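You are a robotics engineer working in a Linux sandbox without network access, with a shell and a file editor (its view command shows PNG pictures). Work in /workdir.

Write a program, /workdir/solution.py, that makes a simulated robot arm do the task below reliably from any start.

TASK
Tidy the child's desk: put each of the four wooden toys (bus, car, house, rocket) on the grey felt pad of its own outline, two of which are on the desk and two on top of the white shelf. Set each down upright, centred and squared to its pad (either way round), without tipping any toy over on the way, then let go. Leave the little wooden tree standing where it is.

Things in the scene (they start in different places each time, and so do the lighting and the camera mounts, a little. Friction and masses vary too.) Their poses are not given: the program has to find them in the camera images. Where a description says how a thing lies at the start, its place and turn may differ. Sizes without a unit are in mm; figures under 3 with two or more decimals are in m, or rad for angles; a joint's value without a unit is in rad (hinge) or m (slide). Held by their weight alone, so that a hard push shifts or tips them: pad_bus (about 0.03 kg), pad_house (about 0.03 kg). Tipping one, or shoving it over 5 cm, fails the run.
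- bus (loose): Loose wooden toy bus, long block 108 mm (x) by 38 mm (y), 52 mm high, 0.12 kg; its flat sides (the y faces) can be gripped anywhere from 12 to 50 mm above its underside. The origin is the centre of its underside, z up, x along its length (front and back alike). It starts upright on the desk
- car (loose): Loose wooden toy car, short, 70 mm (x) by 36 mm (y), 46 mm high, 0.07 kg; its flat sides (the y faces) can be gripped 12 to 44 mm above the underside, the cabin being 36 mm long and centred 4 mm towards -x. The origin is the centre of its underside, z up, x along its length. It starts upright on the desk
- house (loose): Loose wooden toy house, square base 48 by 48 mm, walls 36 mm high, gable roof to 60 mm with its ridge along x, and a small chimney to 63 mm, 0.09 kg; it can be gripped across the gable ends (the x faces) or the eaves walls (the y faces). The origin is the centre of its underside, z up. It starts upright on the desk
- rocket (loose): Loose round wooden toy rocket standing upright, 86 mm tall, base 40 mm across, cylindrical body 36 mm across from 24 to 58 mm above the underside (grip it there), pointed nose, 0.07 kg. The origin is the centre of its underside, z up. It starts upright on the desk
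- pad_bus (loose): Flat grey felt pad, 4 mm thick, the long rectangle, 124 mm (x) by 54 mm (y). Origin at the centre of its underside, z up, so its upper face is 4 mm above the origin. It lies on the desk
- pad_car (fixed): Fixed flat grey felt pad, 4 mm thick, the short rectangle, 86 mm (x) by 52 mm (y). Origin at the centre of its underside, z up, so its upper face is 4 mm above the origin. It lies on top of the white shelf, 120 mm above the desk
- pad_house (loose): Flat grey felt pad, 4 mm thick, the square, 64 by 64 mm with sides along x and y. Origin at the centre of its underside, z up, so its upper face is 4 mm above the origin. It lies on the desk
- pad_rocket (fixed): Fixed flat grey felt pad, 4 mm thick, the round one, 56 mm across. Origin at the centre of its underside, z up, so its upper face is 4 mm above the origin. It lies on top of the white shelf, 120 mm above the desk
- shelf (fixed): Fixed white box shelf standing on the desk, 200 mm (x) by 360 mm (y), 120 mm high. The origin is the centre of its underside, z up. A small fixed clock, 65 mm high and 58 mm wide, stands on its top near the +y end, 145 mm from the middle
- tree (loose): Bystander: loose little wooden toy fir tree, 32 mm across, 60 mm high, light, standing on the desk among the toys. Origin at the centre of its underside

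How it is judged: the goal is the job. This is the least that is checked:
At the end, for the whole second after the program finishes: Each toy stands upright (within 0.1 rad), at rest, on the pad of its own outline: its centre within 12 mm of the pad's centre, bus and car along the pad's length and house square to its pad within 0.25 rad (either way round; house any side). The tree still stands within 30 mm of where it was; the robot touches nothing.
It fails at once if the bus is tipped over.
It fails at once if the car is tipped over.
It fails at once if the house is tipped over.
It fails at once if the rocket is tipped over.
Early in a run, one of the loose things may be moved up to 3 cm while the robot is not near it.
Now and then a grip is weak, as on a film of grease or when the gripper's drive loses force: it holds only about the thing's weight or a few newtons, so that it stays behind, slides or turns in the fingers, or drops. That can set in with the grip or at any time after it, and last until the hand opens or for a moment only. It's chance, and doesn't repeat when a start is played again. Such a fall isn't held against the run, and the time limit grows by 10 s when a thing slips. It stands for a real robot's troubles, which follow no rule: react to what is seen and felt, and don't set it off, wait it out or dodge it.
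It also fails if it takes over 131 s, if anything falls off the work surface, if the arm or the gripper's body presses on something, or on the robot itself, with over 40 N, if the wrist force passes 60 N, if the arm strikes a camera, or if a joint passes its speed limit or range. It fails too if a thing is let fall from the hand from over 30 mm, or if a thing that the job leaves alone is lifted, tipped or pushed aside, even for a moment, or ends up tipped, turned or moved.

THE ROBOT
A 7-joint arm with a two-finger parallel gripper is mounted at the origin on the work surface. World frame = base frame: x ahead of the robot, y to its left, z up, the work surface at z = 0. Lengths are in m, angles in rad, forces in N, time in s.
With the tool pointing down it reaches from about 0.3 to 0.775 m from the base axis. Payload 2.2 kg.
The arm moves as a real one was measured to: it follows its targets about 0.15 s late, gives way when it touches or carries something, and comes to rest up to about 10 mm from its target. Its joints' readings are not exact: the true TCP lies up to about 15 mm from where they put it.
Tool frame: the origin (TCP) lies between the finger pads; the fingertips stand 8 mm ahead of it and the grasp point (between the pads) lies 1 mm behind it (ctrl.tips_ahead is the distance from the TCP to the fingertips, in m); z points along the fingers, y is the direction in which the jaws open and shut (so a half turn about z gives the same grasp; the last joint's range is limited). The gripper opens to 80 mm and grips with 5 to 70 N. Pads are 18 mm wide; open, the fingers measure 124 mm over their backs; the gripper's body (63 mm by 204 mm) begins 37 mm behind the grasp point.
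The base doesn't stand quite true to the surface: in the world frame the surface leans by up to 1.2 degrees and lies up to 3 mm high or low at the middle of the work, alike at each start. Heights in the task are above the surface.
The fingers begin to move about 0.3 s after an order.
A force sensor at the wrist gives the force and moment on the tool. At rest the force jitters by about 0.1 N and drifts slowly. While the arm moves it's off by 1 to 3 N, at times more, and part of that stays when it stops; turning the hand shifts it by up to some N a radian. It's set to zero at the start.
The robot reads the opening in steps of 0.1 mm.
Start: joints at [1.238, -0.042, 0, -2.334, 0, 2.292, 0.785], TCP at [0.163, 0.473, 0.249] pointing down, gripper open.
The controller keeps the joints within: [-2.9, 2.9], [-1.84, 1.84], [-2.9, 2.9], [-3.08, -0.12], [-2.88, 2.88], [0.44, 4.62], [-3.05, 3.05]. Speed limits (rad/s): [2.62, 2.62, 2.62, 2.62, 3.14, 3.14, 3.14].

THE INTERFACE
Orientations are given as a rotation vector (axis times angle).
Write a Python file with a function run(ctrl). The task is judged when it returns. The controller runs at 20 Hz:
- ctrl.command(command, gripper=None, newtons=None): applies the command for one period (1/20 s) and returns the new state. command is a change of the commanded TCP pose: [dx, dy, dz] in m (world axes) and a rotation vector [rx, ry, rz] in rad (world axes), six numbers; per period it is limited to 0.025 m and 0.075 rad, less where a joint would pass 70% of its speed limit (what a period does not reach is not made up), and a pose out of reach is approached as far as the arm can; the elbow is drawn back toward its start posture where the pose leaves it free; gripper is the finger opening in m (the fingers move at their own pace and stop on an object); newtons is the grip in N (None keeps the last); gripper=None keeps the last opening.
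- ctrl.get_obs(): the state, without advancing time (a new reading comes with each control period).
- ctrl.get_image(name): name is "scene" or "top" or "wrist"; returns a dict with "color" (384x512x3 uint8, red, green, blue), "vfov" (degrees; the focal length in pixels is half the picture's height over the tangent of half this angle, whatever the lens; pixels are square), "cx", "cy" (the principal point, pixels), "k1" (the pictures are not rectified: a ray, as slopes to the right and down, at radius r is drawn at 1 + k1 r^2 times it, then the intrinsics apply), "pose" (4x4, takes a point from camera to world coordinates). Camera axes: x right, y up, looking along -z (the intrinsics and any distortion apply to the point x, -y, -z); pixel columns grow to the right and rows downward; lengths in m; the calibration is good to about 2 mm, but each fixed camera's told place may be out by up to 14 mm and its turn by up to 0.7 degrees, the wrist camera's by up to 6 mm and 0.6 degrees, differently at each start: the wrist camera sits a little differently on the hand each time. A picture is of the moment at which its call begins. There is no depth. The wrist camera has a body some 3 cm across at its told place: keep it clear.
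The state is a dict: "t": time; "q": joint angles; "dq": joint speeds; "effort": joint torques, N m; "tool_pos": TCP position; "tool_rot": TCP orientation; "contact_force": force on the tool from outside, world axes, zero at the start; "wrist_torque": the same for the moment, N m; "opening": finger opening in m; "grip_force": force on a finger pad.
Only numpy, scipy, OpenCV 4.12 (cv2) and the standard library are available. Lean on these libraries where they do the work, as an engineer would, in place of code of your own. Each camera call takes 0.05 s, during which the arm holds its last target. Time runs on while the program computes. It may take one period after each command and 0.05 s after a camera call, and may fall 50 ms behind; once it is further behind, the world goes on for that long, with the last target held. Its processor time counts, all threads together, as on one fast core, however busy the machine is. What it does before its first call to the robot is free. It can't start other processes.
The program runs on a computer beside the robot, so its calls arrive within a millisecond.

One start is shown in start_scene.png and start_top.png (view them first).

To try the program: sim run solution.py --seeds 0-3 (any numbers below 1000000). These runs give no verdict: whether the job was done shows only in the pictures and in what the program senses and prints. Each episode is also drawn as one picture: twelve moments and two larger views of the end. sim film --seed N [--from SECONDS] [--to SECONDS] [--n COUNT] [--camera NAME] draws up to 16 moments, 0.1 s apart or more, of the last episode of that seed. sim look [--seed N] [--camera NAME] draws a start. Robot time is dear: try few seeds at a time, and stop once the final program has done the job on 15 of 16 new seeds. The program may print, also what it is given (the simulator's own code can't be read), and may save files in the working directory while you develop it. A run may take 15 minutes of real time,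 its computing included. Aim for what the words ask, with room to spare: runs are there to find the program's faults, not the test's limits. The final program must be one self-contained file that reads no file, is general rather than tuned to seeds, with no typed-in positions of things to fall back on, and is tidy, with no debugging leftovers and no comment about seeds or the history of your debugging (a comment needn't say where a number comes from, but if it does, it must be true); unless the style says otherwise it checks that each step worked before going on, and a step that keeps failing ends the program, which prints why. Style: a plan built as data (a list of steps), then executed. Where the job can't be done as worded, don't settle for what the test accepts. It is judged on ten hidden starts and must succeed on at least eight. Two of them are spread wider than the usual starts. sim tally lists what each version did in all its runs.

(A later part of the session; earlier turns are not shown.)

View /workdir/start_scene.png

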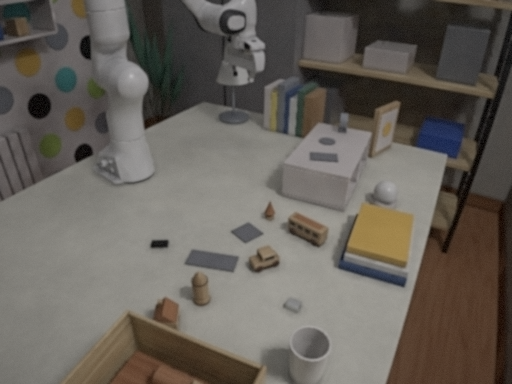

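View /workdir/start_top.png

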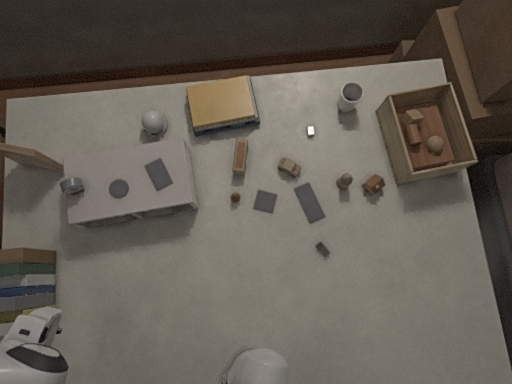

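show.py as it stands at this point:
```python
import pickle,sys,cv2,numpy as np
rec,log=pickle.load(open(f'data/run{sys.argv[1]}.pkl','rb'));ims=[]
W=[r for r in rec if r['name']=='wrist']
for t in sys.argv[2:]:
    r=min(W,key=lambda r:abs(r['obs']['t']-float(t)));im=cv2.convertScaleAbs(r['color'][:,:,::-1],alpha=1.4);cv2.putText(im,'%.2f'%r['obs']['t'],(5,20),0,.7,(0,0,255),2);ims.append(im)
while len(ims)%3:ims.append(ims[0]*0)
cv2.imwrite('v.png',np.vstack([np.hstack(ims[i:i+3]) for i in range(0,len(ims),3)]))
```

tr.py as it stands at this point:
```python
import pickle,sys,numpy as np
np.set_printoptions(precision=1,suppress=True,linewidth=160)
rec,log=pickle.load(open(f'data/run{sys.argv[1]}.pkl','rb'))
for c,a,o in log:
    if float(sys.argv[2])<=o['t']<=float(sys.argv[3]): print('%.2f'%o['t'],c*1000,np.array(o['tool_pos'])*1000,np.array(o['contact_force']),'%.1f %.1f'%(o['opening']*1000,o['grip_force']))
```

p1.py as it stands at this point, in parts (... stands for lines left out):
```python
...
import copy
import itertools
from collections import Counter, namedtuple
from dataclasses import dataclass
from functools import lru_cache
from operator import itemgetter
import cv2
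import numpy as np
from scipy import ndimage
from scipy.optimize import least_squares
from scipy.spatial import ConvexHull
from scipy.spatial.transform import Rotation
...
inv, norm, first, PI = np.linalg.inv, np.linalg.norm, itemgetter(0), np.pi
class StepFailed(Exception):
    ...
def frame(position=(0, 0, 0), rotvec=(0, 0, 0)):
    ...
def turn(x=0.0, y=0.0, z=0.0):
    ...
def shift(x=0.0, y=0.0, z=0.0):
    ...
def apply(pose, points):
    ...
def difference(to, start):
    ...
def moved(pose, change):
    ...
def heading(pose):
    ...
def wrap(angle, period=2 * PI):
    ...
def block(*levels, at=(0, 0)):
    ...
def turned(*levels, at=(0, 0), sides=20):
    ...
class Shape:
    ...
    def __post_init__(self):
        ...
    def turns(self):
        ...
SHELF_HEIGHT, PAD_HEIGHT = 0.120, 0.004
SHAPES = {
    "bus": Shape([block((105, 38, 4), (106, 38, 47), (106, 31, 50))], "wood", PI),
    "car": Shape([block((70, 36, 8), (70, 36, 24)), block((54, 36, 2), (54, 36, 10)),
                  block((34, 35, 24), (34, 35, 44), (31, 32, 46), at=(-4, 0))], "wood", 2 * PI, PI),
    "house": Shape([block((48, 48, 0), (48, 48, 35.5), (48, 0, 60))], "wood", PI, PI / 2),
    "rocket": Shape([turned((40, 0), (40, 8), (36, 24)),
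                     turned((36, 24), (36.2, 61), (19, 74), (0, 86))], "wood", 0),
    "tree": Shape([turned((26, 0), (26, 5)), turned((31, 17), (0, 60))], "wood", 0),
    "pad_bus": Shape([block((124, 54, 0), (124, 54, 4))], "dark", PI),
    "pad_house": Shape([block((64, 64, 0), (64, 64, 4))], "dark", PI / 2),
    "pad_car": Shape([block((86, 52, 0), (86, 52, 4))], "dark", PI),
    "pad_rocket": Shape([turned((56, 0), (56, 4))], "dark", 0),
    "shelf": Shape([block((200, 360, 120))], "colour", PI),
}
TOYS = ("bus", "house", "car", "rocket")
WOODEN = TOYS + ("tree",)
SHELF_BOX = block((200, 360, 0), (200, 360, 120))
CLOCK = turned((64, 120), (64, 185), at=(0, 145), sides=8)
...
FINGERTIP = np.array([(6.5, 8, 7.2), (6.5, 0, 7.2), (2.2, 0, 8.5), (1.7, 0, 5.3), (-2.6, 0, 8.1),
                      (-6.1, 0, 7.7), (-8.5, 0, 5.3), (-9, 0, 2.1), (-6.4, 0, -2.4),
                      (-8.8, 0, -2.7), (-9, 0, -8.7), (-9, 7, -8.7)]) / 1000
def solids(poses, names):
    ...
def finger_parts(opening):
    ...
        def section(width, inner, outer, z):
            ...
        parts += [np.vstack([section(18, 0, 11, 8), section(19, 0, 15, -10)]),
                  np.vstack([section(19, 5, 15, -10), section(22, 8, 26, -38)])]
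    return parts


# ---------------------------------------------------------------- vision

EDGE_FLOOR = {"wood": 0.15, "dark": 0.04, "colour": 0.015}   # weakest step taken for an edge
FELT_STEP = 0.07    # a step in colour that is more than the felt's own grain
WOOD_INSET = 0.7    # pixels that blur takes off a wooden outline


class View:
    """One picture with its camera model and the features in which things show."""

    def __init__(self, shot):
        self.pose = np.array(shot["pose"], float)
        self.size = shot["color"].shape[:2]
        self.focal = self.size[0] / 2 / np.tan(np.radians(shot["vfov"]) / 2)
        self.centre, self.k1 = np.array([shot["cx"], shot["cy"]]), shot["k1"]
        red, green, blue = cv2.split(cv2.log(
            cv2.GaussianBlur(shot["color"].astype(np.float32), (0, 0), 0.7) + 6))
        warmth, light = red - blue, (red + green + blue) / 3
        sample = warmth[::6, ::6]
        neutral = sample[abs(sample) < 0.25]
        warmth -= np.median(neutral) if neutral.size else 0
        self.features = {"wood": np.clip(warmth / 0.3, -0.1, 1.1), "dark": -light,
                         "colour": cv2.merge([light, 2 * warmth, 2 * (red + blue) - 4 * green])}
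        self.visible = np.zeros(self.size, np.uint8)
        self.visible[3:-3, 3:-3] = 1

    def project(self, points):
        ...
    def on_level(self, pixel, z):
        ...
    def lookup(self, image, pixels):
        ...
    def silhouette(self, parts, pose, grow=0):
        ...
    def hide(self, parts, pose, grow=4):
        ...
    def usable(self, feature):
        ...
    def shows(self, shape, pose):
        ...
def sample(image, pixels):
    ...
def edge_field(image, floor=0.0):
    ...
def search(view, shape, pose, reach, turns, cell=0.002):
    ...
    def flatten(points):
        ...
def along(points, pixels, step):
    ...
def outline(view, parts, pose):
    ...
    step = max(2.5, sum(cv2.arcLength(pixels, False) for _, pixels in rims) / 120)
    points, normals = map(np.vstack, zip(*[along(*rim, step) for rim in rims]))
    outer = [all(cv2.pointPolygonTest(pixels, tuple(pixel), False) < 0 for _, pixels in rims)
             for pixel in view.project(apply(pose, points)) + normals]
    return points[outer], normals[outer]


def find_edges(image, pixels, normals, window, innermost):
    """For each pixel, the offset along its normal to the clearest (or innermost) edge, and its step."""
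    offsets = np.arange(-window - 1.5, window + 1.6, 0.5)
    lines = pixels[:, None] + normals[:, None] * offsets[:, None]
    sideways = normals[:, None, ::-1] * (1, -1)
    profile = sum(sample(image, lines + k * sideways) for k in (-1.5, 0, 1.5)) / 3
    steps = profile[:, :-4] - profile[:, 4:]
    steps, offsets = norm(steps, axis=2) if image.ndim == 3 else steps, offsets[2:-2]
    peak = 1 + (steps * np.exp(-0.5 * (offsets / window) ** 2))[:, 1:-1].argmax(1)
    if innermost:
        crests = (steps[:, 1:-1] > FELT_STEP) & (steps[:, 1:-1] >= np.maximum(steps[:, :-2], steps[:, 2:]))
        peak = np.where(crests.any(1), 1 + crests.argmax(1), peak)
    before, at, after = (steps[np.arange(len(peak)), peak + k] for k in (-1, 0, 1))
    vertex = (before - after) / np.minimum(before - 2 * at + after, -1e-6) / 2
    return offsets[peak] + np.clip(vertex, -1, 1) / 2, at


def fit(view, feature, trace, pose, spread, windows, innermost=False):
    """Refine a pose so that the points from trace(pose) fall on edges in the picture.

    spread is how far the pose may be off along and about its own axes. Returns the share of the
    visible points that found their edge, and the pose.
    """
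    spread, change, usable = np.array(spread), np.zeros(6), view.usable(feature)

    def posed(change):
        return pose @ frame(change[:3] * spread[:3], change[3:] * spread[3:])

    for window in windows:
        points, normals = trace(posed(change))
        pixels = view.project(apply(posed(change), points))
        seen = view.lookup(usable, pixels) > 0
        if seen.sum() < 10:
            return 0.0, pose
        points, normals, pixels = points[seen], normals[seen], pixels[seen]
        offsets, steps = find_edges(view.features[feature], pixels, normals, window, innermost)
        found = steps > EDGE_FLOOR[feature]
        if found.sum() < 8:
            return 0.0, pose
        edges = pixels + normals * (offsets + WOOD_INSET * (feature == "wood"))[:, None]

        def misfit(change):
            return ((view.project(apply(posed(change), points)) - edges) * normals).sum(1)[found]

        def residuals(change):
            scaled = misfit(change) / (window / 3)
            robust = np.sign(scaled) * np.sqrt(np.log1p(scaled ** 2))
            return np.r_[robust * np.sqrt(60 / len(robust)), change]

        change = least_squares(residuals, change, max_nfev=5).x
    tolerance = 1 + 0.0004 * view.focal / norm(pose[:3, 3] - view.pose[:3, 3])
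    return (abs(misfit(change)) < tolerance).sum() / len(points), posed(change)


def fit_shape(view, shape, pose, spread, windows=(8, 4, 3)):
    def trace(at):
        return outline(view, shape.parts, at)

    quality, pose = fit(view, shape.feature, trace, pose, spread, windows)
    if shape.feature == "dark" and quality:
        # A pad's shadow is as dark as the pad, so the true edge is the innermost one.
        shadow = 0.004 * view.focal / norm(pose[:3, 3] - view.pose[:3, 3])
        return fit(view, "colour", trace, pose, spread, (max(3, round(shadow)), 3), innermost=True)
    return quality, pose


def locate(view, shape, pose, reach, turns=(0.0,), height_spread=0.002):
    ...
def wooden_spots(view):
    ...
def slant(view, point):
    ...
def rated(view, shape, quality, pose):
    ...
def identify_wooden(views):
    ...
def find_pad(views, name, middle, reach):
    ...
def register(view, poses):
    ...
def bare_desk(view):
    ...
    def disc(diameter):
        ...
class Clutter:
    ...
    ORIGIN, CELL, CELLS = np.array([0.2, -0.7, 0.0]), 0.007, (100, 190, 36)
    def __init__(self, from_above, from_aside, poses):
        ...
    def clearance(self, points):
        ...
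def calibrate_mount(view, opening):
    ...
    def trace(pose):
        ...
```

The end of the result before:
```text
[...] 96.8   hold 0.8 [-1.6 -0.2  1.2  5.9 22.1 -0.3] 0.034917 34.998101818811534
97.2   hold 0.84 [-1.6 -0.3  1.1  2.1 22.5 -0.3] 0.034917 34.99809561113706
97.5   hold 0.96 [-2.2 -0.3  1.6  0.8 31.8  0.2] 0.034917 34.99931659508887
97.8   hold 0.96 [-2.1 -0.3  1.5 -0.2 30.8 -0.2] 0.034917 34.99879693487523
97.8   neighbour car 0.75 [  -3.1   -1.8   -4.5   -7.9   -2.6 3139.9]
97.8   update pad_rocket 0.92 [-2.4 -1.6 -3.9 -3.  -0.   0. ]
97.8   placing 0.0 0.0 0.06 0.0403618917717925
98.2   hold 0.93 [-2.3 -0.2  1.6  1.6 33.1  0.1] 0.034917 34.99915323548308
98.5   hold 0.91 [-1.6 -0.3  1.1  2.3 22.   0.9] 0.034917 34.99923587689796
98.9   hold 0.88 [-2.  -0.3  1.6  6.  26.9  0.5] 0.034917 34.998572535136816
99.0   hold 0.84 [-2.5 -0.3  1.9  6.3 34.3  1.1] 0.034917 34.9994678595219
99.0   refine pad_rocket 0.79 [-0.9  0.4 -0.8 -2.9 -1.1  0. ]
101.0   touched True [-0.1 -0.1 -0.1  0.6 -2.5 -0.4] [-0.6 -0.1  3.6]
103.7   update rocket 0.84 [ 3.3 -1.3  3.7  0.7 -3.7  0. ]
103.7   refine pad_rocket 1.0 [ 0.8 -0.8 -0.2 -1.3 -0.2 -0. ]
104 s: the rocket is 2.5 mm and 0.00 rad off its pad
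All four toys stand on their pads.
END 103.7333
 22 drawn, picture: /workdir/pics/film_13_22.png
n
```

```bash
cd /workdir; python3 show.py 30 57.55 58.55 59.3 ; mv v.png a.png; python3 show.py 22 82.45 84.5 10.55 11.85 14.35 22.25;  python3 -c "
import cv2,numpy as np
cv2.imwrite('v.png',np.vstack([cv2.imread('a.png'),cv2.imread('v.png')]))"
cat > wd.py <<'E'
exec(open('p1.py').read())
import pickle
ims=[]
for s,ts in ((30,(57.55,58.55,59.3)),(22,(82.45,84.5,10.55,11.85,14.35,22.25))):
    rec,_=pickle.load(open(f'data/run{s}.pkl','rb'))
    for t in ts:
        r=min(rec,key=lambda r:abs(r['obs']['t']-t));ims.append(np.clip(View(r).features['colour'][...,1]/2*300+40,0,255).astype(np.uint8))
cv2.imwrite('t.png',np.vstack([np.hstack(ims[i:i+3]) for i in range(0,9,3)]))
E
python3 wd.py; python3 tr.py 22 26.2 28.0 | cut -c1-6,40-; python3 tr.py 30 79.8 80.8| cut -c1-6,40-
```

View /workdir/v.png

View /workdir/t.png

```text
26.24 1   43.7] [-0.3  0.   0.4] 51.2 0.0
26.29 1   43.7] [-0.   0.2  0.1] 46.2 0.0
26.34 1   43.7] [-0.1  0.3  0.2] 41.3 0.0
26.39 1   43.7] [-0.4  0.1  0.1] 37.8 34.9
26.44 1   43.7] [-0.2  0.   0.1] 37.8 34.9
26.49 1   43.7] [-0.1  0.1  0.1] 37.8 34.9
26.59  513.8 -133.1   43.7] [-0.1  0.2  0.3] 37.9 11.1
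26.64  513.8 -133.1   43.7] [-0.2  0.2  0.5] 38.0 5.7
26.69  513.8 -133.    43.7] [-0.3  0.1  0.4] 38.0 5.3
26.74  513.8 -133.1   43.7] [-0.2  0.3  0.2] 38.0 5.2
26.79  513.9 -133.1   43.7] [-0.5  0.4 -0.3] 38.0 5.2
26.84  514.1 -133.1   43.8] [-0.5  0.2 -0.2] 38.0 5.2
26.89  514.6 -133.3   44.2] [-0.7  0.6 -0.2] 38.0 5.2
26.94  515.5 -133.5   44.7] [-1.   0.5 -0.5] 38.0 5.2
26.99  516.8 -133.8   45.7] [-0.3  0.6 -0.1] 38.0 5.2
27.04  518.2 -134.1   47.2] [-0.6  0.3 -1.2] 38.0 5.2
27.09  519.4 -134.4   49.3] [ 0.4  0.5 -1.3] 38.0 5.2
27.14  520.8 -134.6   51.9] [-0.2  0.6 -0.5] 38.0 5.2
27.19  521.8 -134.8   54.5] [ 0.   0.6 -0.2] 38.0 5.2
27.24  522.2 -134.9   56.8] [ 0.4 -0.3 -0.2] 38.0 5.2
27.29  522.1 -134.9   58.5] [-0.1  0.2  0.1] 38.0 5.2
27.34 8   59.4] [ 0.8 -0.1 -0.2] 38.0 5.2
27.39  520.8 -134.6   59.8] [ 0.2 -0.5 -0.1] 38.0 5.2
27.44  520.2 -134.4   59.8] [ 0.1 -0.1  0.3] 38.0 5.2
27.49  519.8 -134.3   59.8] [ 0.4 -0.1  0.3] 38.0 5.2
27.64  518.  -133.8   60.2] [ 0.2  0.  -0.2] 38.0 5.2
27.69  517.5 -133.7   60.6] [ 0.2 -0.  -0.1] 38.0 5.2
27.74  517.1 -133.6   60.9] [ 0.4 -0.3 -0.5] 38.0 5.2
27.79  516.5 -133.5   61.2] [ 0.1 -0.  -0.5] 37.9 5.2
27.84  515.8 -133.4   61.4] [ 0.1 -0.1 -0.7] 37.9 5.2
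27.89  515.1 -133.3   61.9] [ 0.7 -0.2 -0.4] 37.9 5.2
27.94  514.2 -133.4   62.7] [ 0.8 -0.3 -0.7] 37.9 5.2
27.99  513.3 -133.6   63.8] [-0.3  0.1 -0.9] 37.9 5.2
79.84 186.7] [0.6 0.4 0.1] 39.3 0.0
79.89 186.7] [0.3 0.3 0.3] 35.1 35.1
79.94 186.7] [ 0.6  0.3 -0. ] 35.0 35.0
79.99 186.7] [ 0.7  0.5 -0.1] 35.0 35.0
80.09 428.3 246.9 186.8] [0.4 0.4 0.1] 35.1 25.4
80.14 428.3 246.9 186.7] [ 0.3  0.6 -0.1] 35.2 23.2
80.19 428.3 246.9 186.7] [ 0.8  0.6 -0.1] 35.2 23.0
80.24 428.3 246.9 186.7] [ 0.5  0.4 -0. ] 35.2 22.9
80.29 428.3 246.9 186.8] [ 0.5  0.5 -0. ] 35.2 22.9
80.34 428.3 246.9 186.8] [ 0.4  0.4 -0.2] 35.2 22.9
80.39 428.4 247.  186.9] [ 0.3  0.3 -1.5] 35.2 22.9
80.44 428.8 247.2 187.3] [ 0.3 -0.1 -1.3] 35.2 22.9
80.49 429.8 247.8 188.6] [ 1.1  0.4 -2.3] 35.2 22.9
80.54 431.  248.5 190.6] [ 1.4 -0.4 -1.8] 35.2 22.9
80.59 432.2 249.2 193.4] [ 1.6  1.  -1.7] 35.2 22.9
80.64 433.1 249.7 196.3] [ 1.4  0.7 -1.7] 35.2 22.9
80.69 433.4 249.8 199.1] [ 1.1  0.8 -1.2] 35.2 22.9
80.74 433.1 249.7 201.5] [ 1.1  1.2 -0.8] 35.2 22.9
80.79 432.6 249.4 203.2] [ 0.7  1.1 -0.5] 35.2 22.9
```

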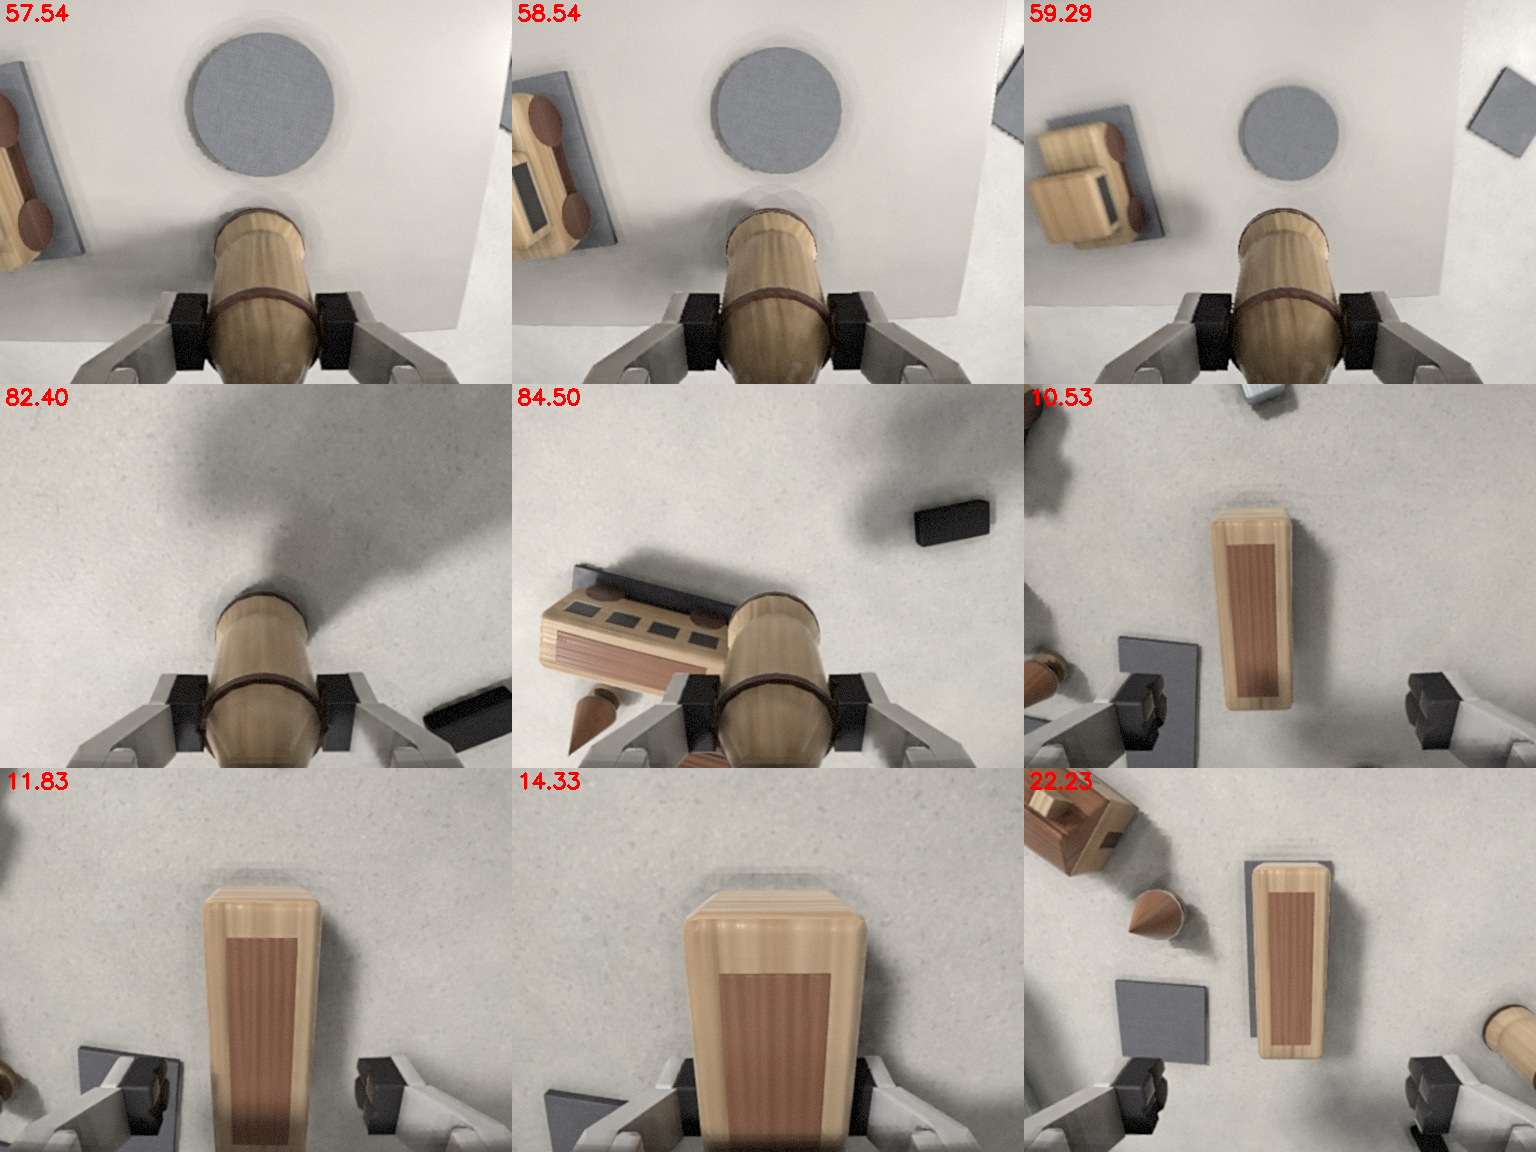

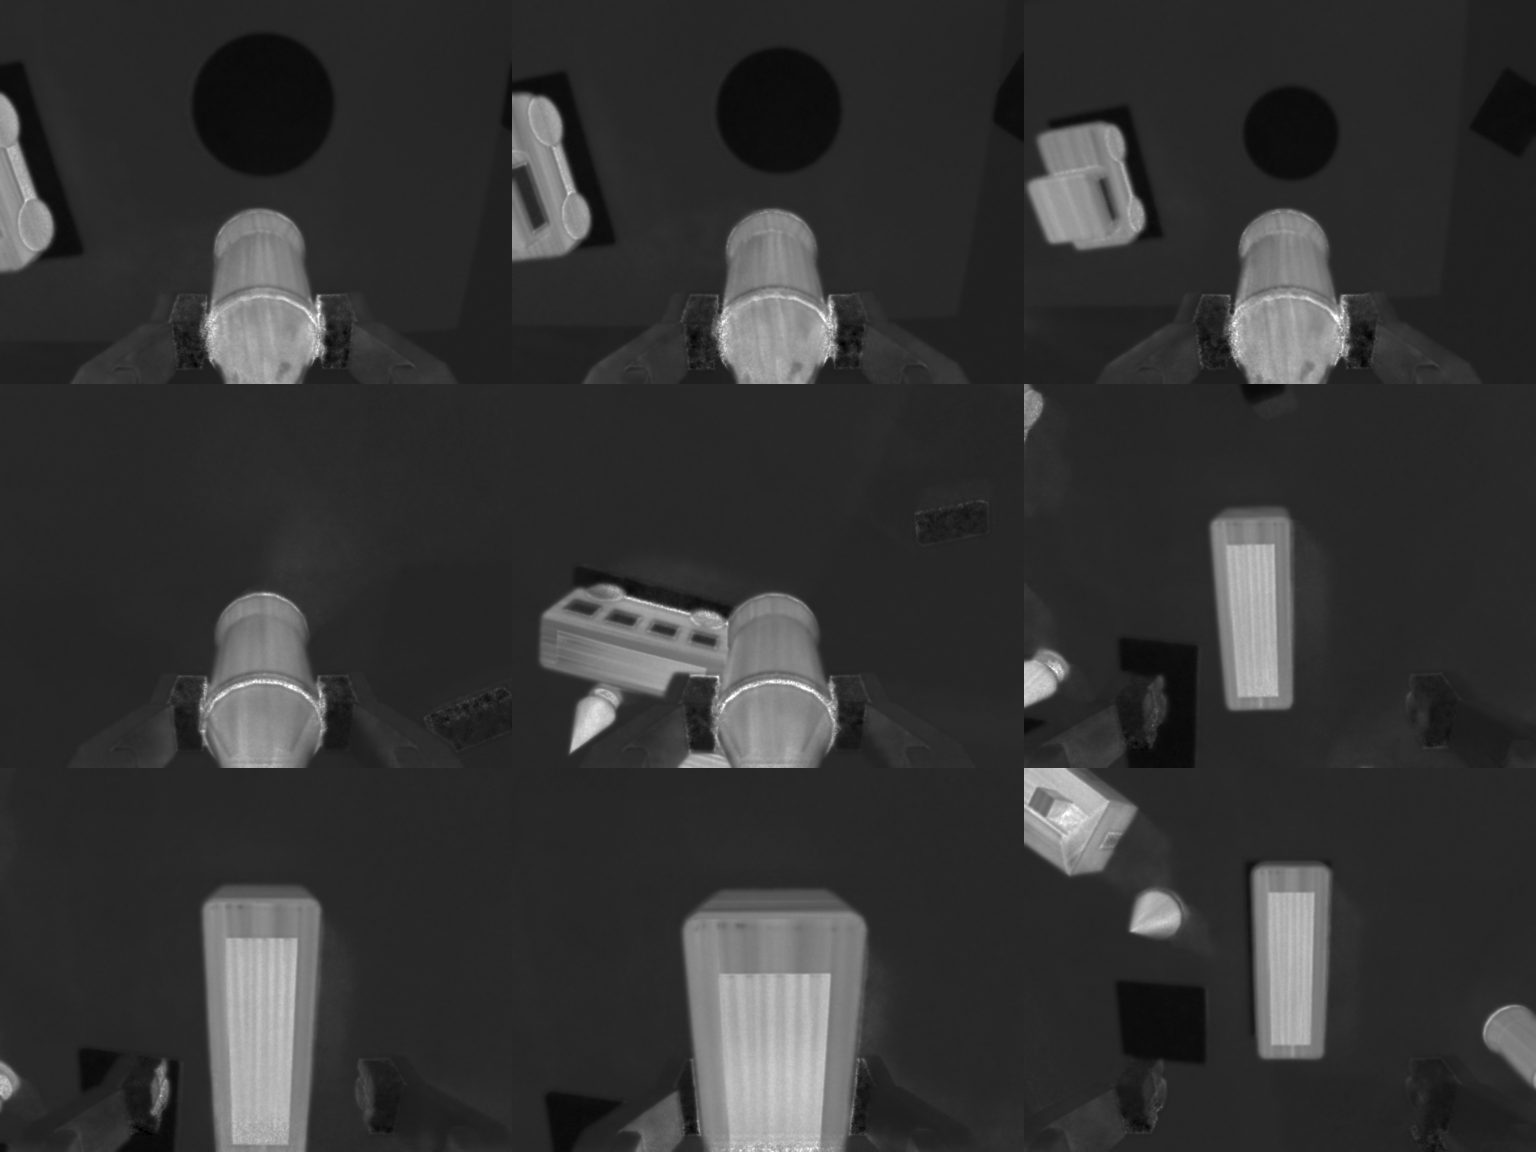

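```bash
cd /workdir; cat > fr.py <<'E'
exec(open('p1.py').read())
import pickle
np.set_printoptions(precision=2,suppress=True,linewidth=160)
def jac(q):
    a=[0,0,0,.0825,-.0825,0,.088];d=[.333,0,.316,0,.384,0,0];al=np.pi/2*np.array([0,-1,1,1,-1,1,1]);T=np.eye(4);Z=[];O=[]
    for i in range(7): T=T@frame((a[i],0,0),(al[i],0,0))@frame((0,0,d[i]),(0,0,q[i]));Z.append(T[:3,2]);O.append(T[:3,3])
    p=apply(T,(0,0,.2112));return np.vstack([np.cross(Z,p-np.array(O)).T,np.array(Z).T])
for s in (20,22,30):
    rec,log=pickle.load(open(f'data/run{s}.pkl','rb'));o=rec[0]['obs'];C=frame(o['tool_pos'],o['tool_rot']);Cs=[];ts=[]
    for c,a,o in log:
        C=moved(C,c);Cs.append(C);ts.append(o['t'])
    A=[];B=[];sg=np.zeros(7)
    for k in range(5,len(log)):
        o=log[k][2];dq=np.array(o['q'])-log[k-1][2]['q'];sg=np.where(abs(dq)>2e-4,np.sign(dq),sg)
        if ts[k]-ts[k-4]>.21 or abs(dq).max()>.012 or norm(o['contact_force'])>2.2: continue
        e=(difference(Cs[k-3],frame(o['tool_pos'],o['tool_rot']))*.8+difference(Cs[k-2],frame(o['tool_pos'],o['tool_rot']))*.2);J=jac(o['q']);w=np.array([1,1,1,.3,.3,.3])
        A.append(np.c_[J*sg,J]*w[:,None]);B.append(e*w)
    A=np.vstack(A);B=np.concatenate(B);x=np.linalg.lstsq(A,B,rcond=None)[0];print(s,len(B)//6,x*1000,B.reshape(-1,6).std(0)*1000,(B-A@x).reshape(-1,6).std(0)*1000)
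E
python3 fr.py
```

```text
20 213 [ 3.4   3.13  2.86  0.97  8.46 12.57 10.    0.05 -0.39 -2.75  2.4   1.2  -2.36  0.52] [3.29 1.9  3.69 2.66 4.11 3.28] [2.98 1.62 3.21 2.09 2.63 2.25]
22 1080 [ 1.38  4.33  1.07  1.78  3.91 14.69  7.47 -0.04  1.32 -2.02  2.92  0.94  2.33 -2.78] [4.17 2.02 3.7  3.08 3.78 3.43] [3.33 1.33 3.09 2.4  2.63 2.72]
30 906 [ 1.92  5.02  1.62  0.63  5.16 17.03  8.   -0.44 -1.15 -1.61  0.07  2.66  3.35 -2.83] [3.53 3.   3.13 3.94 3.58 2.9 ] [2.57 1.79 2.37 2.62 2.56 2.45]
```

```bash
cd /workdir; cat > dr.py <<'E'
import pickle,re,numpy as np,sys
np.set_printoptions(precision=1,suppress=True,linewidth=160)
for s in sys.argv[1:]:
    rec,log=pickle.load(open(f'data/run{s}.pkl','rb'));t=np.array([l[2]['t'] for l in log]);P=np.array([l[2]['tool_pos'] for l in log])*1000;op=np.array([l[2]['opening'] for l in log])
    for m in re.finditer(r'([\d.]+) (lift|release) (\w+)',open(f'data/out{s}.txt').read()):
        k=np.searchsorted(t,float(m[1]))+(9 if m[2]=='release' else 0);D=P[k:k+40]-P[k];r=P[k,:2]/np.linalg.norm(P[k,:2]);o=[]
        for h in (2,6,12,16,30):
            i=np.argmax(D[:,2]>h);o.append('%5.1f/%4.1f'%(D[i,:2]@r,D[i,:2]@[-r[1],r[0]]))
        print(s,m[2][:4],m[3][:3],'r=%d z=%3d'%(np.linalg.norm(P[k,:2]),P[k,2]),*o)
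E
python3 dr.py 11 22 30
```

```text
11 lift bus r=632 z= 49   1.4/-0.3   3.2/-0.3   5.7/ 0.4   6.2/ 0.8 -59.9/29.0
11 rele bus r=521 z= 54   0.0/ 0.0   0.0/ 0.0   0.0/ 0.0   0.0/ 0.0   0.0/ 0.0
11 lift hou r=497 z= 38   3.6/-0.1   6.4/-0.1   8.5/-0.3   1.6/-0.4   1.9/ 2.7
11 rele hou r=591 z= 41   4.3/ 0.1   6.8/ 0.3   9.5/ 0.4  10.4/ 0.5   7.6/ 1.1
11 lift car r=697 z= 43   3.1/ 0.1   5.9/ 0.2   8.0/ 0.3   9.4/ 0.4   3.8/ 1.0
11 rele car r=594 z=172   2.7/-0.0   7.6/-0.0   9.0/-0.2   9.0/-0.2   8.1/-0.6
11 lift roc r=657 z= 60   3.2/ 0.0   5.8/ 0.0   8.0/ 0.1   8.8/ 0.2 -55.0/50.7
11 rele roc r=484 z=187   3.3/ 0.0   6.6/ 0.0   7.7/-0.1   7.3/-0.2   3.5/-0.7
22 lift bus r=634 z= 37   2.8/-0.0   6.8/ 0.0   8.9/ 0.1   3.9/ 0.7 -36.4/13.3
22 rele bus r=524 z= 40   5.0/ 0.0   7.7/ 0.0  10.1/ 0.0  10.4/ 0.1  10.0/ 0.3
22 lift bus r=530 z= 43   4.5/ 0.1   7.1/ 0.2   8.6/ 0.3   7.2/ 0.3   0.0/ 0.0
22 lift bus r=525 z= 42   3.3/ 0.0   5.9/ 0.0   7.9/-0.0   2.0/ 0.1  -0.6/ 0.1
22 rele bus r=524 z= 44   4.5/-0.0   8.6/ 0.0  10.1/ 0.0  10.3/ 0.1  10.7/ 0.2
22 lift hou r=606 z= 36   2.7/-0.1   5.3/-0.2   7.7/-0.3   7.5/-0.3   3.3/-0.7
22 rele hou r=464 z= 39   4.6/ 0.1   7.7/-0.2   9.9/-0.7  10.0/-0.9   7.9/-1.4
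22 lift car r=704 z= 44   2.8/ 0.4   5.3/ 0.7   7.7/ 1.1   8.9/ 1.4   4.4/ 0.9
22 rele car r=526 z=171   3.1/-0.2   8.9/-0.7  11.5/-1.8  11.9/-2.4  11.8/-3.9
22 lift roc r=524 z= 59   4.0/ 0.3   6.6/ 0.4   8.5/ 0.6   6.1/ 0.7   1.3/ 2.1
22 lift roc r=431 z= 62   3.1/ 0.0   6.1/-0.1   7.5/-0.1   4.8/ 0.1   1.2/-0.5
22 rele roc r=500 z=188   4.2/-0.1   7.6/-0.1   8.6/-0.3   8.2/-0.4   4.6/-1.0
30 lift bus r=727 z= 38   2.5/-0.0   5.1/-0.0   7.3/-0.0   8.6/ 0.0   3.6/ 0.4
30 rele bus r=475 z= 42   5.0/-0.0   8.0/-0.0  10.4/-0.1  11.0/-0.3  11.9/-0.7
30 lift car r=484 z= 44   4.4/ 0.3   7.3/ 0.3   8.9/ 0.3   6.5/ 0.1   2.8/ 0.5
30 rele car r=579 z=172   5.1/-0.3   8.5/-0.6  10.0/-0.9  10.0/-1.1   9.3/-1.4
30 lift roc r=574 z= 64   3.8/ 0.1   5.0/ 0.1   7.9/ 0.3   6.9/ 0.3   1.7/ 0.5
30 lift roc r=486 z=186   3.0/-0.3   4.5/-0.4   6.0/-0.4   4.8/-0.4   4.4/-2.2
30 lift roc r=491 z=187   2.2/ 0.0   3.4/-0.0   4.9/-0.0   4.2/-0.0   3.1/-0.1
30 lift roc r=494 z=186   3.1/-0.0   4.5/ 0.0   5.8/-0.0   4.9/-0.0   3.0/ 0.4
```

```bash
cd /workdir; cat > dr2.py <<'E'
exec(open('p1.py').read())
import pickle,re,sys
np.set_printoptions(precision=1,suppress=True,linewidth=160)
for s in sys.argv[1:]:
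    rec,log=pickle.load(open(f'data/run{s}.pkl','rb'));t=np.array([l[2]['t'] for l in log]);H=lambda k:frame(log[k][2]['tool_pos'],log[k][2]['tool_rot'])
    for m in re.finditer(r'([\d.]+) (lift) (\w+)',open(f'data/out{s}.txt').read()):
        k=np.searchsorted(t,float(m[1]))-1;c=sum(log[i][0] for i in range(k,k+16));d=difference(H(k+18),H(k));Rz=turn(z=-np.arctan2(H(k)[1,3],H(k)[0,3]))[:3,:3];e=c-d
        print(s,m[3],Rz@e[:3]*1000,Rz@e[3:]*1000)
E
python3 dr2.py 11 22 30
python3 - <<'E'
s=open('/workdir/p1.py').read()
def rep(a,b):
    global s
    assert a in s,a
    s=s.replace(a,b)
rep('''def find_edges(image, pixels, normals, window, innermost):
    """For each pixel, the offset along its normal to the clearest (or innermost) edge, and its step."""''',
'''def find_edges(view, feature, pixels, normals, window):
    """For each pixel, the offset along its normal to the edge, and the step there."""
    image = view.features[feature]''')
a=s.index("    if innermost:");b=s.index("    before, at, after")
s=s[:a]+'''    if feature in CLEAR_STEP:
        inner = steps[:, 1:-1]
        crests = (inner > CLEAR_STEP[feature]) & (inner >= np.maximum(steps[:, :-2], steps[:, 2:]))
        chosen = crests.argmax(1) + 1 if feature == "felt" else inner.shape[1] - crests[:, ::-1].argmax(1)
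        peak = np.where(crests.any(1), chosen, peak)
'''+s[b:]
rep("windows, innermost=False)","windows)")
rep("find_edges(view.features[feature], pixels, normals, window, innermost)","find_edges(view, feature, pixels, normals, window)")
rep('''fit(view, "colour", trace, pose, spread, (max(3, round(shadow)), 3), innermost=True)''','''fit(view, "felt", trace, pose, spread, (max(3, round(shadow)), 3))''')
rep("        # A pad's shadow is as dark as the pad, so the true edge is the innermost one.\n","")
rep('''"colour": 0.015}   # weakest step taken for an edge
FELT_STEP = 0.07    # a step in colour that is more than the felt's own grain
WOOD_INSET = 0.7 ''','''"felt": 0.015, "colour": 0.015}   # weakest step taken for an edge
# A pad's shadow is as dark as the pad, so its edge is the innermost clear step in colour;
# a toy's face may be pale with sheen, so its edge is the outermost clear step in warmth.
CLEAR_STEP = {"felt": 0.07, "wood": 0.18}
WOOD_INSET = 0.5 ''')
rep('''        self.features = {"wood": np.clip(warmth / 0.3, -0.1, 1.1), "dark": -light,
                         "colour": cv2.merge([light, 2 * warmth, 2 * (red + blue) - 4 * green])}''','''        colour = cv2.merge([light, 2 * warmth, 2 * (red + blue) - 4 * green])
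        self.features = {"wood": np.clip(warmth / 0.3, 0, 1.1), "dark": -light, "felt": colour, "colour": colour}''')
open('/workdir/p1.py','w').write(s)
E
cat > ba2.py <<'E'
# shape calibration on hover / entry / in-hand pictures of each grasp
exec(open('p1.py').read())
import pickle,re
np.set_printoptions(precision=1,suppress=True,linewidth=160)
hand=lambda r:frame(r['obs']['tool_pos'],r['obs']['tool_rot'])
def mk(n,s):
    if n=='bus': l,z0,r,z1,rt=s;return [block((l-2*r,38-2*r,z0),(l,38-2*r,z0+r),(l-2*r,38,z0+r),(l,38-2*r,z1-rt),(l-2*r,38,z1-rt),(l-2*rt,38-2*rt,z1)),block((84,38,3),(84,38,10))]
    if n=='car': l,z0,r,z1,cl,cw,rt=s;return [block((l-2*r,36-2*r,z0),(l,36-2*r,z0+r),(l-2*r,36,z0+r),(l,36-2*r,z1-r),(l-2*r,36,z1-r),(l-2*r,36-2*r,z1)),block((54,36,3),(54,36,10)),block((cl,cw,24),(cl,cw,46-rt),(cl-2*rt,cw-2*rt,46),at=(-4,0))]
    if n=='house': w,z,w2=s;return [block((w,w,0),(w,w,z-.1),(w2,w2,z),(w2,0,60))]
    if n=='rocket': b,zb,zt,d,zr,dr,dn,zn=s;return [turned((b,0),(b,zb),(d,zt)),turned((d,zt),(d,zr)),turned((dr,zr-1),(dr,zr+2),(dn,zn),(0,86))]
S0=dict(bus=[108,6,2,50,2.5],car=[70,6,2,26,36,35,2],house=[48,36,48],rocket=[40,5,14,36,59,37,20,75])
SG=dict(bus=[1,3,1,.7,1],car=[.5,2,1,3,1,1,1],house=[.2,1,.5],rocket=[.3,3,5,.3,2,1,3,3])
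E={n:[] for n in S0}
for s in (11,12,20,22,30):
    rec,_=pickle.load(open(f'data/run{s}.pkl','rb'));W=[r for r in rec if r['name']=='wrist'];txt=open(f'data/out{s}.txt').read()
    v=View(W[0]);v.pose=inv(hand(W[0]))@v.pose;q,M=calibrate_mount(v,.0805)
    for m in re.finditer(r'([\d.]+) grasp (\w+)\n\s+([\d.]+)   refine[^\n]*\n\s+[\d.]+   at grasp[^\n]*\n\s+([\d.]+)   gripped[^\n]*\] (0\.\d+)',txt):
        n=m[2];V=[]
        if float(m[5])>.0385 and n!='house':continue
        for t in (m[1],m[3],m[4]):
            r=[r for r in W if r['obs']['t']<float(t)+.03][-1];v=View(r);v.pose=hand(r)@M;v.hide(finger_parts(r['obs']['opening']),hand(r));V.append(v)
        q,p=locate(V[0],SHAPES[n],frame((*hand(r)[:2,3],.006+.124*(hand(r)[2,3]>.12))),.03,SHAPES[n].turns(),.005);E[n].append((V,frame(p[:3,3],(0,0,heading(p)))))
for n in S0:
    k=len(S0[n]);x=np.zeros(k+1+10*len(E[n]))
    sg=np.r_[SG[n],.5,np.tile([.01,.01,.01,.012,.012,.05,.015,.015,.001,.02],len(E[n]))]
    def poses(x):
        y=(x*sg)[k+1:].reshape(-1,10);out=[]
        for (V,p),d in zip(E[n],y):
            T=p@frame(d[:3],d[3:6])
            for j,v in enumerate(V):
                h=v.pose[2,3]-V[2].pose[2,3];out.append((v,shift(d[6]*h,d[7]*h)@T@(shift(0,d[8]*3,0)@turn(z=d[9]) if j==2 and n!='rocket' else np.eye(4))))
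        return mk(n,S0[n]+(x*sg)[:k]),out
    for w in (10,6,4,3):
        parts,Ps=poses(x);obs=[];A=np.vstack(parts)
        for v,T in Ps:
            P,N=outline(v,parts,T);uv=v.project(apply(T,P));ok=v.lookup(v.visible,uv)>0;P,N,uv=P[ok],N[ok],uv[ok];o,st=find_edges(v,'wood',uv,N,w);ok=st>.15;P,N,uv,o=P[ok],N[ok],uv[ok],o[ok]
            d=A[None]-P[:,None];L=norm(d,axis=2)+1e-9;u=d/L[...,None];c=np.einsum('pik,pjk->pij',u,u)+1e-3*(L[:,:,None]+L[:,None]);ij=c.reshape(len(P),-1).argmin(1);i,j=ij//len(A),ij%len(A);r=np.arange(len(P));t=L[r,i]/(L[r,i]+L[r,j])
            obs.append((i,j,t[:,None],N,uv+N*o[:,None]))
        def res(x,raw=False):
            parts,Ps=poses(x);A=np.vstack(parts);r=np.concatenate([((v.project(apply(T,A[i]*(1-t)+A[j]*t))-e)*N).sum(1)-(.5+x[k]*.5) for (v,T),(i,j,t,N,e) in zip(Ps,obs)])
            return r if raw else np.r_[np.sign(r)*np.sqrt(np.log1p((r/(w/3))**2))*.6,x]
        x=least_squares(res,x,max_nfev=8).x
    print(n,len(E[n]),S0[n]+(x*sg)[:k],'inset',.5+x[k]*.5,'med',np.median(abs(res(x,1))),np.mean(abs(res(x,1))<1.5));print((x*sg)[k+1:].reshape(-1,10)[:,:8]*1000)
E
OPENBLAS_NUM_THREADS=1 python3 ba2.py
```

```text
11 bus [-9.3  0.   7.1] [  2.5  26.9 -12.8]
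11 house [-10.6   1.4   9. ] [ 12.1  31.7 -10.7]
11 car [-13.2   0.5   7.7] [ 5.6 36.   0.2]
11 rocket [-13.1   0.1   7.5] [ 1.2 33.8 -0. ]
22 bus [-12.4   0.    8.8] [ 0.6 33.7 -0.1]
22 bus [-11.6   0.5   7.9] [ 1.4 33.  -8. ]
22 bus [-10.6  -0.2   8.9] [ -1.2  30.2 -12.6]
22 house [-10.3  -0.2   8.4] [ 0.3 33.4  4.9]
22 car [-12.3  -0.8   6.9] [-6.8 39.6 -3.4]
22 rocket [-11.2   0.1   8.1] [ 2.  30.9 -0.3]
22 rocket [-9.9  0.1  7.9] [ 1.  28.3 -0.9]
30 bus [-13.    0.2   8.1] [ 0.1 31.   0.5]
30 car [-10.4  -1.1   7.9] [ -6.9  31.4 -19.6]
30 rocket [-11.4  -0.1   7.5] [ 0.7 30.9 -0.2]
30 rocket [-7.4  0.5  6.7] [ 5.6 31.5 -1.1]
30 rocket [-7.   1.2  6. ] [ 1.6 31.9  1.9]
30 rocket [-7.5  1.3  6. ] [ 1.7 31.6  1.6]
bus 7 [109.1   5.6   2.8  49.9   2.7] inset 0.2751010820868453 med 0.26952194961138054 0.9097605893186004
[[  1.2  -1.6  -2.4  -1.1   3.2   0.3  -7.  -14.2]
 [  0.6   0.5  -1.1  -2.1   0.4   1.7   8.  -22. ]
 [ -0.9  -0.2  -1.2  -2.3   8.8   0.1  -9.7  -7. ]
 [ -1.6   2.   -1.7  -2.6   2.    3.7  -1.7 -21.9]
 [ -0.1  -2.1  -5.9  -0.8   2.2   3.6  14.5 -20.1]
 [  3.4  -2.   -2.7   0.2   4.8   1.1  12.5 -22. ]
 [ -1.   -0.1  -0.7  -1.6   4.2   2.4  -4.8  -2.8]]
car 4 [69.8  5.6  1.6 24.1 33.5 34.8  1.7] inset -0.022878759308493923 med 0.6281604695444212 0.7855711422845691
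[[  1.3  -2.3   0.4  10.    7.   -6.9  -6.1 -29.3]
 [  0.4  -1.6  -0.8   5.3   3.7  -3.2   2.5 -16.3]
 [  1.3  -1.8  -1.4  -6.5   0.   -1.2  20.8  10.6]
 [ -1.8   0.4   0.4  -0.   -5.6   1.4   0.7 -18.7]]
house 4 [48.1 35.  48. ] inset 0.7323110650217551 med 0.36777578113386433 0.909579230080573
[[  0.3  -2.1   1.4   8.4   8.6   2.5 -21.4 -16.2]
 [  0.6  -1.7   0.7   4.7  11.1   7.4 -18.5 -10.6]
 [  1.5  -0.9   0.8   8.6  -6.1  -6.8  -8.1 -14.7]
 [  1.1   2.    0.9  -3.9 -11.9  -3.9  11.6 -20.3]]
rocket 7 [40.7  5.9 13.4 35.5 57.8 35.5 18.6 73.3] inset -0.1982973045653501 med 0.3946527847547054 0.9105769230769231
[[  1.2   1.3   1.1   3.9  13.2  18.9 -19.3 -10.3]
 [ -0.8   1.1   0.1  -7.7   2.3   3.1   4.7  -8. ]
 [  0.8   1.9   0.8  -5.4   8.2   4.7 -14.  -20.5]
 [ -1.    2.    0.1  -2.8   4.    4.6   4.4 -22.9]
 [ -1.2   1.6   1.    6.2   2.2  -3.   11.3 -20.3]
 [ -2.6   1.   -0.4   6.5   1.1   6.   21.4 -12.2]
 [ -2.3   0.7   0.    6.6   2.1   8.4  20.2  -8.4]]
```

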